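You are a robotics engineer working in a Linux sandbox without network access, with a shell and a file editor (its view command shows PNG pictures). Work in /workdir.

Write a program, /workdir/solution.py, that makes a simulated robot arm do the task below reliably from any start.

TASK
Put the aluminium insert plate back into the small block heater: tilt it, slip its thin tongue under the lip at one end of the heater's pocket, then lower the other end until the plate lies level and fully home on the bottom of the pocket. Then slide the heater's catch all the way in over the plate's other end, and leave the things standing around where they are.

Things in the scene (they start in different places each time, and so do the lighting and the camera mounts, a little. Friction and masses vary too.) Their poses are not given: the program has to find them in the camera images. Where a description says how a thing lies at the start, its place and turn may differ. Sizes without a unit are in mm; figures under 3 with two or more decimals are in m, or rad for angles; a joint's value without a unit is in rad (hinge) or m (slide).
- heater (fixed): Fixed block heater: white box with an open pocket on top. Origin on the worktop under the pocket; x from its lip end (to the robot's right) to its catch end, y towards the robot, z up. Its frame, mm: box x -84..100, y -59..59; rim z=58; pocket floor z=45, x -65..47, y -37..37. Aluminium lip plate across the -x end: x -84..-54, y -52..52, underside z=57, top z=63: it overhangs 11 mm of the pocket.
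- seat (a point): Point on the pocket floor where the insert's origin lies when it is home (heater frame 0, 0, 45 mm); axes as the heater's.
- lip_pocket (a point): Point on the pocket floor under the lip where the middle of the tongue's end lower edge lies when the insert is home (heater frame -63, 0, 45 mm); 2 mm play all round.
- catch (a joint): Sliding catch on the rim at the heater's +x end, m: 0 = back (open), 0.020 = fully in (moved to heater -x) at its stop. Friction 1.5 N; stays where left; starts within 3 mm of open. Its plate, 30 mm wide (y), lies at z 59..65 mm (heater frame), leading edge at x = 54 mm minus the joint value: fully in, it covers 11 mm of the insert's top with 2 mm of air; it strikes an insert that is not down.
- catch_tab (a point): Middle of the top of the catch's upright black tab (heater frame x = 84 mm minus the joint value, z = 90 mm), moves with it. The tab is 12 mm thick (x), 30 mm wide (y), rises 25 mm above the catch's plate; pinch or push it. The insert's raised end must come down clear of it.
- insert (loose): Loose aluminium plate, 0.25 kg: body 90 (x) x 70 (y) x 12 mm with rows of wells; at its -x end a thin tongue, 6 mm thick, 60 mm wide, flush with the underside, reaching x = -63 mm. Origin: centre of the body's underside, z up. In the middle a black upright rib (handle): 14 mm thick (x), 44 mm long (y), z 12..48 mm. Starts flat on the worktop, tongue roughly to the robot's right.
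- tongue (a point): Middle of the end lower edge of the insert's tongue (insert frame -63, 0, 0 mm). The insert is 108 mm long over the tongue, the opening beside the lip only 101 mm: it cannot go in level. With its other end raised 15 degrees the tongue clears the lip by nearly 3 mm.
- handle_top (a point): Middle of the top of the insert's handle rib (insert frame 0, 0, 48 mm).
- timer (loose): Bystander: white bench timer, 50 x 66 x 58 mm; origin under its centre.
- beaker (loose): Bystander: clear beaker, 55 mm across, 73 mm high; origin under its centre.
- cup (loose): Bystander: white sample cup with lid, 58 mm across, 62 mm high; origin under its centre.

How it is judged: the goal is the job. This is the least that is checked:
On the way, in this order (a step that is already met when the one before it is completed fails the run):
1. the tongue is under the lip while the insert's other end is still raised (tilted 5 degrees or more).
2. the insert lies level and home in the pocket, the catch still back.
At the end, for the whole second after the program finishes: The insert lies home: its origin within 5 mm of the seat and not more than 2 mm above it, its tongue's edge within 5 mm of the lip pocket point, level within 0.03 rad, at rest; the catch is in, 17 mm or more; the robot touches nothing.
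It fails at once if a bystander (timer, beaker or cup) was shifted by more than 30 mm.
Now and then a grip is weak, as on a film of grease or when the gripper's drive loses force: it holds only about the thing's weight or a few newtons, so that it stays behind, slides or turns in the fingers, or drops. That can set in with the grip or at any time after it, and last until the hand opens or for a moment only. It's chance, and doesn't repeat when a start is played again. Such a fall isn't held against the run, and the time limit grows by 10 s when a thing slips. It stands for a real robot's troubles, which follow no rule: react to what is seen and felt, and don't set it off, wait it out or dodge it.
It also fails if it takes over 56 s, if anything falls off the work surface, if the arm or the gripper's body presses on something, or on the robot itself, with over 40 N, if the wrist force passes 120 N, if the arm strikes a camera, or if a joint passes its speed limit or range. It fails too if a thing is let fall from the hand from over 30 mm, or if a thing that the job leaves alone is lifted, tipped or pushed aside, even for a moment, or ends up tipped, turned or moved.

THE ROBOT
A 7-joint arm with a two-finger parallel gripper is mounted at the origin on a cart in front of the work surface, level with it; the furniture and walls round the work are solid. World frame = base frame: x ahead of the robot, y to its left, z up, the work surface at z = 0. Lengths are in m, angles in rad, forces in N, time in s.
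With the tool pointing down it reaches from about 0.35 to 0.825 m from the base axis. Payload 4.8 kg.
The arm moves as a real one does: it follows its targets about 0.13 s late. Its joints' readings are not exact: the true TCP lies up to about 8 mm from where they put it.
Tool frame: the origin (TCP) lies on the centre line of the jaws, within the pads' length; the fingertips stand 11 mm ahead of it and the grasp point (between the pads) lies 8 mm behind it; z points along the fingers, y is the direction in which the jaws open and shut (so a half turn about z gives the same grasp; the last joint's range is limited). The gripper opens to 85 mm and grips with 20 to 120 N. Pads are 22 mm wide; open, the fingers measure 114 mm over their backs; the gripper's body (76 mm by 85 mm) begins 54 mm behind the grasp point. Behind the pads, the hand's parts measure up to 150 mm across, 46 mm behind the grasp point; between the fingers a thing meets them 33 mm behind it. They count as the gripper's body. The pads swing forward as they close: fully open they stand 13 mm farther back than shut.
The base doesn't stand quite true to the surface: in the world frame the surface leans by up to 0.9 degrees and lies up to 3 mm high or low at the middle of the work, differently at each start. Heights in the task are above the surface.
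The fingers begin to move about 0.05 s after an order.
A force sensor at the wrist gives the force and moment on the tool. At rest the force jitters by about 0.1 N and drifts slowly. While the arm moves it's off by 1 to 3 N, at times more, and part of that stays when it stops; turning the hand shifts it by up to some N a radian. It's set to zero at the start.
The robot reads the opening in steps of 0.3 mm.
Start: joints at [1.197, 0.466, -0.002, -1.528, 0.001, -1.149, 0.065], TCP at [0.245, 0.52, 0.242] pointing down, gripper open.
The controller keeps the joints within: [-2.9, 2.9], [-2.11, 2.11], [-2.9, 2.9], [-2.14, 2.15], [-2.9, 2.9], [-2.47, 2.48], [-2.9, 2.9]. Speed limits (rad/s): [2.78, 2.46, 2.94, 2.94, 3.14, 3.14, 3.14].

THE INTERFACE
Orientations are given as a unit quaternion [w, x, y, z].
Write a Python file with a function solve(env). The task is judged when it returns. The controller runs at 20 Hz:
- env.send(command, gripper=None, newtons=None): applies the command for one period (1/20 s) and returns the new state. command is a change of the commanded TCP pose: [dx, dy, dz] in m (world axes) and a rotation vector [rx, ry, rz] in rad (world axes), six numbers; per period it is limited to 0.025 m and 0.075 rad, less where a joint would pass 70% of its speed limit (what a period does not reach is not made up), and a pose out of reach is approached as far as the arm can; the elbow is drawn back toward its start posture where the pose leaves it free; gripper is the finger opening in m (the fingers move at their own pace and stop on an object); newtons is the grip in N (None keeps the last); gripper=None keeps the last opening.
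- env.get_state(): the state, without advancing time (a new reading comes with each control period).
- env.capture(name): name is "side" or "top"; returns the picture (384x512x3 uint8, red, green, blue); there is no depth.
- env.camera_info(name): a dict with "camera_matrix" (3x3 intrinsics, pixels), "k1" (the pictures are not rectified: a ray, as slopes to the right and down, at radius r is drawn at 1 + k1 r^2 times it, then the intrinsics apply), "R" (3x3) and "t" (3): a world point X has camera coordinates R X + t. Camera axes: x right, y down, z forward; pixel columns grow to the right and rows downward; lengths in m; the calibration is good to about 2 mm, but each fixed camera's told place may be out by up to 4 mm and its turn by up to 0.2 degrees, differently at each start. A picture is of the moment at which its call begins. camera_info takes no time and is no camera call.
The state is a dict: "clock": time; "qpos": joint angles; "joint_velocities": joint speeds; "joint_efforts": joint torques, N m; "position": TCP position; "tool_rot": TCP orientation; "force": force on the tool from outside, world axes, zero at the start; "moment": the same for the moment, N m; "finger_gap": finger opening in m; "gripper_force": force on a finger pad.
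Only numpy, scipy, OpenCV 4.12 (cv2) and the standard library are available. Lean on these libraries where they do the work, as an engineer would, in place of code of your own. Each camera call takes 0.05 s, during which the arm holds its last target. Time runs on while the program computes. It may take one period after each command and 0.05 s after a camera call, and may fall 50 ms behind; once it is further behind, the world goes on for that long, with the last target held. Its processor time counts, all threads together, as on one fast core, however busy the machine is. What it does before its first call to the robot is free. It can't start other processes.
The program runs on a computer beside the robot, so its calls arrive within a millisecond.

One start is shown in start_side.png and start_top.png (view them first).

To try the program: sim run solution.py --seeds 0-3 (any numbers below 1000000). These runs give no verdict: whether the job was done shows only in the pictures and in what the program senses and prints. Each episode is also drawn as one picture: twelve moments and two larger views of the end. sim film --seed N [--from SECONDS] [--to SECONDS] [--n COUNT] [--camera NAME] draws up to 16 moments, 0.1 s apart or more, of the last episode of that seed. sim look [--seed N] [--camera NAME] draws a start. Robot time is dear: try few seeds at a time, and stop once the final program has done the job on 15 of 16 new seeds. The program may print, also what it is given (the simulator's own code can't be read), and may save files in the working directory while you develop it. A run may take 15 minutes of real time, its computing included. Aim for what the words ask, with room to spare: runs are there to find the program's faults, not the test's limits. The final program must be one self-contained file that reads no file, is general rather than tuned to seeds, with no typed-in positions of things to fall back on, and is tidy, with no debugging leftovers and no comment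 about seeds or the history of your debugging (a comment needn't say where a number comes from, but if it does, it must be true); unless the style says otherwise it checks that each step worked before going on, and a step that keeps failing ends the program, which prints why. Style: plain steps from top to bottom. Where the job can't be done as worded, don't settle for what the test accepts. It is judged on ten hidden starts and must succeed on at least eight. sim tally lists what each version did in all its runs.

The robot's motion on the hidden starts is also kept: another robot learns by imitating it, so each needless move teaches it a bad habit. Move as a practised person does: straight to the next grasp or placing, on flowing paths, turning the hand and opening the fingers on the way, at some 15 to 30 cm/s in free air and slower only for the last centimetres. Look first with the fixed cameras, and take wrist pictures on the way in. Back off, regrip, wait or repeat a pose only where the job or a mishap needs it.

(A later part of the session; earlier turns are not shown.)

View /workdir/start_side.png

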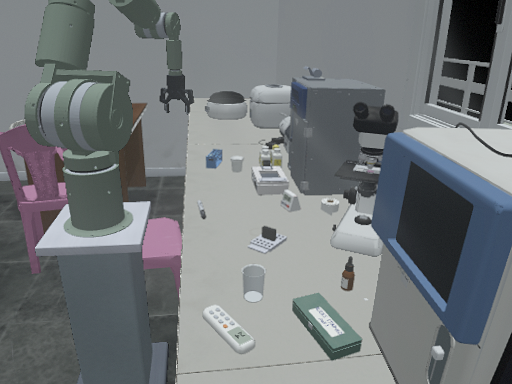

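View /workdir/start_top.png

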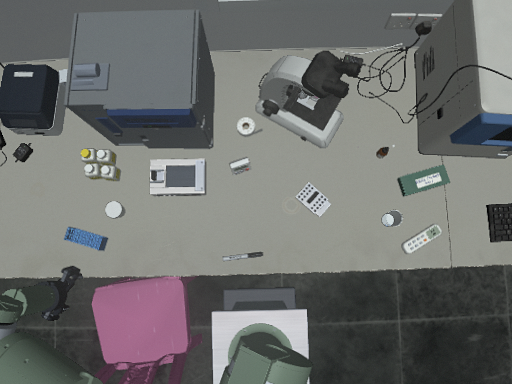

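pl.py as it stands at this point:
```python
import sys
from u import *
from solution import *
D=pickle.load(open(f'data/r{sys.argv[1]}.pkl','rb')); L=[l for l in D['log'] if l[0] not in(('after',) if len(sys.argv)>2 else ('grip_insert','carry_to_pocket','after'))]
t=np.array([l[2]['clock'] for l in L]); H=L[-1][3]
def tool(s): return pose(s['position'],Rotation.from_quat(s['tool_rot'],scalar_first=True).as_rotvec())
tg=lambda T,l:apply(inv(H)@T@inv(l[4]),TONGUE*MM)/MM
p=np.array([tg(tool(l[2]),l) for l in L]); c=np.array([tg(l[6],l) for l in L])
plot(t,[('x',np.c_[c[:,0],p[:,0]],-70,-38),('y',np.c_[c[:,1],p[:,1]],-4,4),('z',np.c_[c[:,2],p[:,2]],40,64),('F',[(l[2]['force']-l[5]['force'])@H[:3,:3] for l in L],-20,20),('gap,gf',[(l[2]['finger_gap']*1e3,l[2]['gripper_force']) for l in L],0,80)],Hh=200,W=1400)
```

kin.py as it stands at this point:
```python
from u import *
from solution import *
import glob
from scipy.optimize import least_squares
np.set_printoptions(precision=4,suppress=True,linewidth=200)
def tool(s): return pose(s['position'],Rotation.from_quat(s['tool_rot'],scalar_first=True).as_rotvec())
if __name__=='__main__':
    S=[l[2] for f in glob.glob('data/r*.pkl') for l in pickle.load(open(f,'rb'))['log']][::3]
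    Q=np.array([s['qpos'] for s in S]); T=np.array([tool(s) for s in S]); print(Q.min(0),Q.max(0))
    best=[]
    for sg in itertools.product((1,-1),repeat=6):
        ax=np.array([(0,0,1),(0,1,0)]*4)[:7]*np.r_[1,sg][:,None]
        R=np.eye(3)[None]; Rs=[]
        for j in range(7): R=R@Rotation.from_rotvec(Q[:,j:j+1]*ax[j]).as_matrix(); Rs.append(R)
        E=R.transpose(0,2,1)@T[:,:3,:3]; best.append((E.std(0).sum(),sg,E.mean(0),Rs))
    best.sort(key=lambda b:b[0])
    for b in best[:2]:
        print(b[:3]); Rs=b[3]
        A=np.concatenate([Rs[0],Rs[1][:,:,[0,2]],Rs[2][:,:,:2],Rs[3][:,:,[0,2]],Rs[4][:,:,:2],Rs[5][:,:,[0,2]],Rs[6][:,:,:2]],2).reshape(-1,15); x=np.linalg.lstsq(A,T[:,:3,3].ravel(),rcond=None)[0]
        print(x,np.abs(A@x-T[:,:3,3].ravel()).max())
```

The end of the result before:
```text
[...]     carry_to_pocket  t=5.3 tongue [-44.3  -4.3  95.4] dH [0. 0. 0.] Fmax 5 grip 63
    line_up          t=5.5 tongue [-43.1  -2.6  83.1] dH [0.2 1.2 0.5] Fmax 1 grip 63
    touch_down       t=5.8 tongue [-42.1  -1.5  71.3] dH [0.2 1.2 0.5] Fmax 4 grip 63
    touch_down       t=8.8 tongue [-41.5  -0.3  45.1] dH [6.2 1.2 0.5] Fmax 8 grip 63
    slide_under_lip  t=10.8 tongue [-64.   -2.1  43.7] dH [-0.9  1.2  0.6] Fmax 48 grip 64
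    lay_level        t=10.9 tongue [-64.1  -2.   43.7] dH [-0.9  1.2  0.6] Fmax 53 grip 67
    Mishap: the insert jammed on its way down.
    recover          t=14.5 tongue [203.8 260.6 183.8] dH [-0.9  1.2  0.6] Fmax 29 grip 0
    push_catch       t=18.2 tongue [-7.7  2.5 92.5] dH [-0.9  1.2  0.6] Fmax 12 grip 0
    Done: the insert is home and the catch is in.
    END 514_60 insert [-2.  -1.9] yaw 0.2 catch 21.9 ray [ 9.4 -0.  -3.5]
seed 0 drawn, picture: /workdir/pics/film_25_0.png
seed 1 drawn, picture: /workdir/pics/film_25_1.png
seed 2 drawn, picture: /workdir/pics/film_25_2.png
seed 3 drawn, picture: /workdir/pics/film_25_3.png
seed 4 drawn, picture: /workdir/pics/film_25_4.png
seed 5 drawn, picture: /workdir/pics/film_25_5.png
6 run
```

```bash
cd /workdir; python3 pl.py 517_152; mv pics/p.png pics/p2.png; python3 pl.py 475_-184
```

View /workdir/pics/p.png

View /workdir/pics/p2.png

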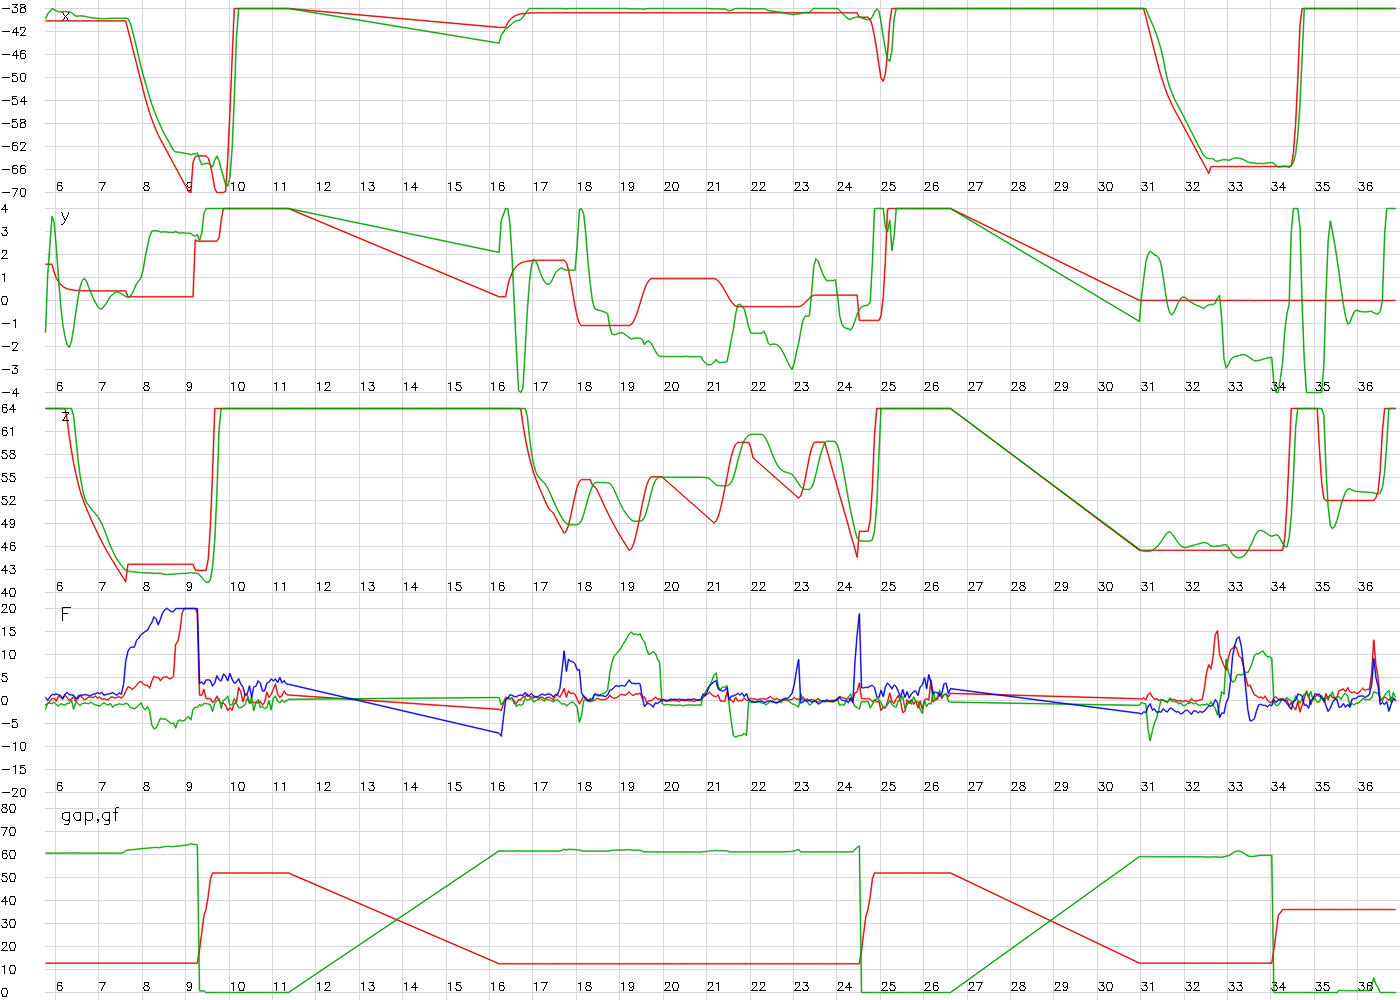

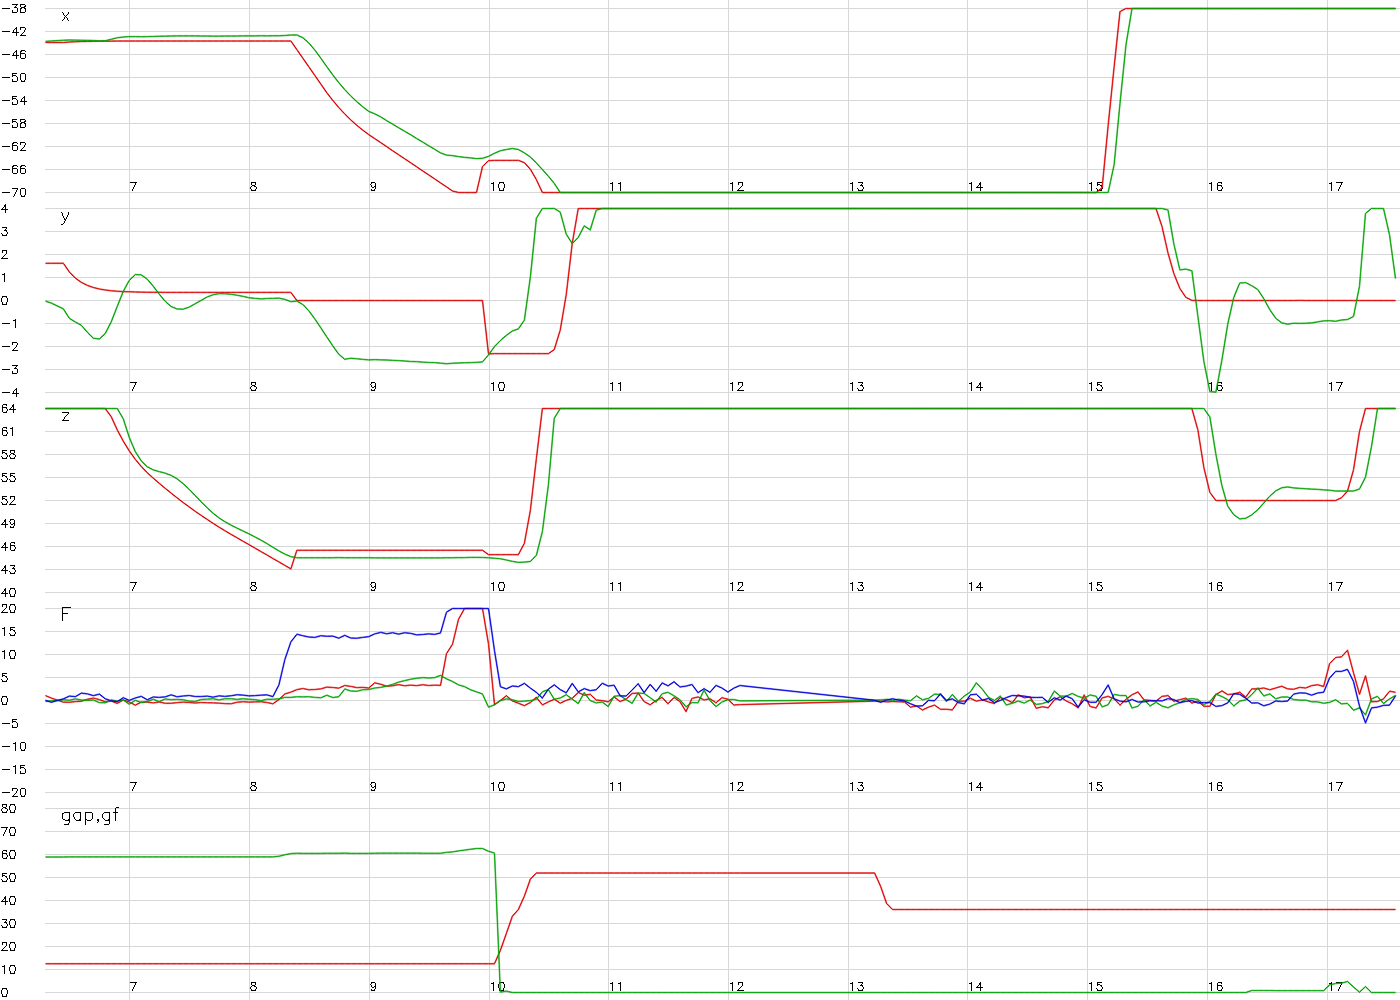

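```bash
cd /workdir; mkdir -p rec; for k in 432_-172 391_-291 517_152 475_-184 514_60; do cp data/r$k.pkl rec/a$k.pkl; done
cat > rec.py <<'E'
from kin import *
import time,sys
np.set_printoptions(precision=1)
class Env:
    def __init__(s,d): s.d=d
    def capture(s,n): return s.d[n]
def scene(D):
    s=Scene.__new__(Scene); vars(s).update(D['scene']); return s
def over(c,im,T,R=30,f=5):
    u=np.round(project(c,apply(T,(0,0,.015)))); o=cv2.resize(cv2.getRectSubPix(im,(2*R+1,)*2,tuple(u)),None,fx=f,fy=f,interpolation=cv2.INTER_CUBIC)
    for P in ([(-45,-35,12),(45,-35,12),(45,35,12),(-45,35,12)],[(-63,-30,6),(-45,-30,6),(-45,30,6),(-63,30,6)],[(-7,-22,48),(7,-22,48),(7,22,48),(-7,22,48)]):
        cv2.polylines(o,[np.int32(((project(c,apply(T,np.array(P)*MM))-u+R+.5)*f-.5)*8)],True,(255,0,0),1,cv2.LINE_AA,3)
    return o[...,::-1]
def sheet(ims,n=3):
    ims+= [ims[0]*0]*(-len(ims)%n); cv2.imwrite('pics/z.png',np.vstack([np.hstack(ims[i:i+n]) for i in range(0,len(ims),n)]))
if __name__=='__main__':
  ims=[]
  for f in sorted(glob.glob(sys.argv[1])):
    D=pickle.load(open(f,'rb')); P=[p for p in D['pics'] if p[0]=='recover']
    for a,b in zip(P[::2],P[1::2]):
        s=scene(D); s.env=Env({a[1]:a[2],b[1]:b[2]}); t=time.process_time()
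        last=[l for l in D['log'] if l[2]['clock']<a[3]['clock'] and l[0]!='recover'][-1][2]['position']
        try: s.find_insert_again(last)
        except Mishap as m: print(m)
        r=inv(s.heater)@s.insert; print(f,apply(r,TONGUE*MM)/MM,angles(r),s.tongue_is_in_pocket(),s.insert_is_home(),'%.1fs'%(time.process_time()-t))
        ims.append(np.hstack([over(s.top,a[2],s.insert),over(s.side,b[2],s.insert)]))
  sheet(ims)
E
export OMP_NUM_THREADS=1; python3 rec.py 'rec/*'; python3 - <<'E'
from kin import *
for f in glob.glob('data/r*.pkl'):
    L=pickle.load(open(f,'rb'))['log']; i=[l[0] for l in L].index('slide_under_lip'); A=[];b=[];ys=[]
    for l in L[i:i+60]:
        if l[0]!='slide_under_lip':break
        R=l[3][:3,:3];F=(l[2]['force']-l[5]['force'])@R;M=(l[2]['moment']-l[5]['moment'])@R
        T=tool(l[2]); tg=apply(T@inv(l[4]),TONGUE*MM)
        A.append(np.cross(T[:3,2]@R,F)[1]); b.append((M-np.cross((tg-T[:3,3])@R,F))[1])
        ys.append((M+np.cross(((T@shift(z=-190))[:3,3]-tg)@R,F))[0]/F[2]*1e3)
    A=np.array(A);print(f,A@b/(A@A),np.round(ys[:3]))
E
```

View /workdir/pics/z.png

```text
rec/a391_-291.pkl [-65.3   1.8  49.2] [ 0.9  1.9 -0. ] False False 1.5s
rec/a432_-172.pkl [-65.    1.6  49.5] [0.9 1.8 0. ] False False 1.6s
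rec/a475_-184.pkl [-65.3   1.9  50.3] [ 0.1  2.6 -0.1] False False 1.5s
rec/a475_-184.pkl [-39.7  -1.3  45.5] [ -0.1 -13.5   0.4] True False 1.6s
rec/a514_60.pkl [-65.   -2.5  47.7] [-1.6  0.   0.2] True True 1.4s
rec/a517_152.pkl [-64.6  -2.7  46.5] [-4.1 -1.2  0. ] True True 1.2s
data/r517_152.pkl 0.1942975618481696 [-3. -7. -1.]
data/r432_-172.pkl 0.18366714019396735 [17. 11. 11.]
data/r391_-291.pkl 0.18495747884641756 [6. 4. 9.]
data/r599_193.pkl 0.18721644992636138 [13. 12. 18.]
data/r514_60.pkl 0.1880111764127695 [-1. -5. -3.]
data/r475_-184.pkl 0.17407632852952043 [23. 21. 30.]
```

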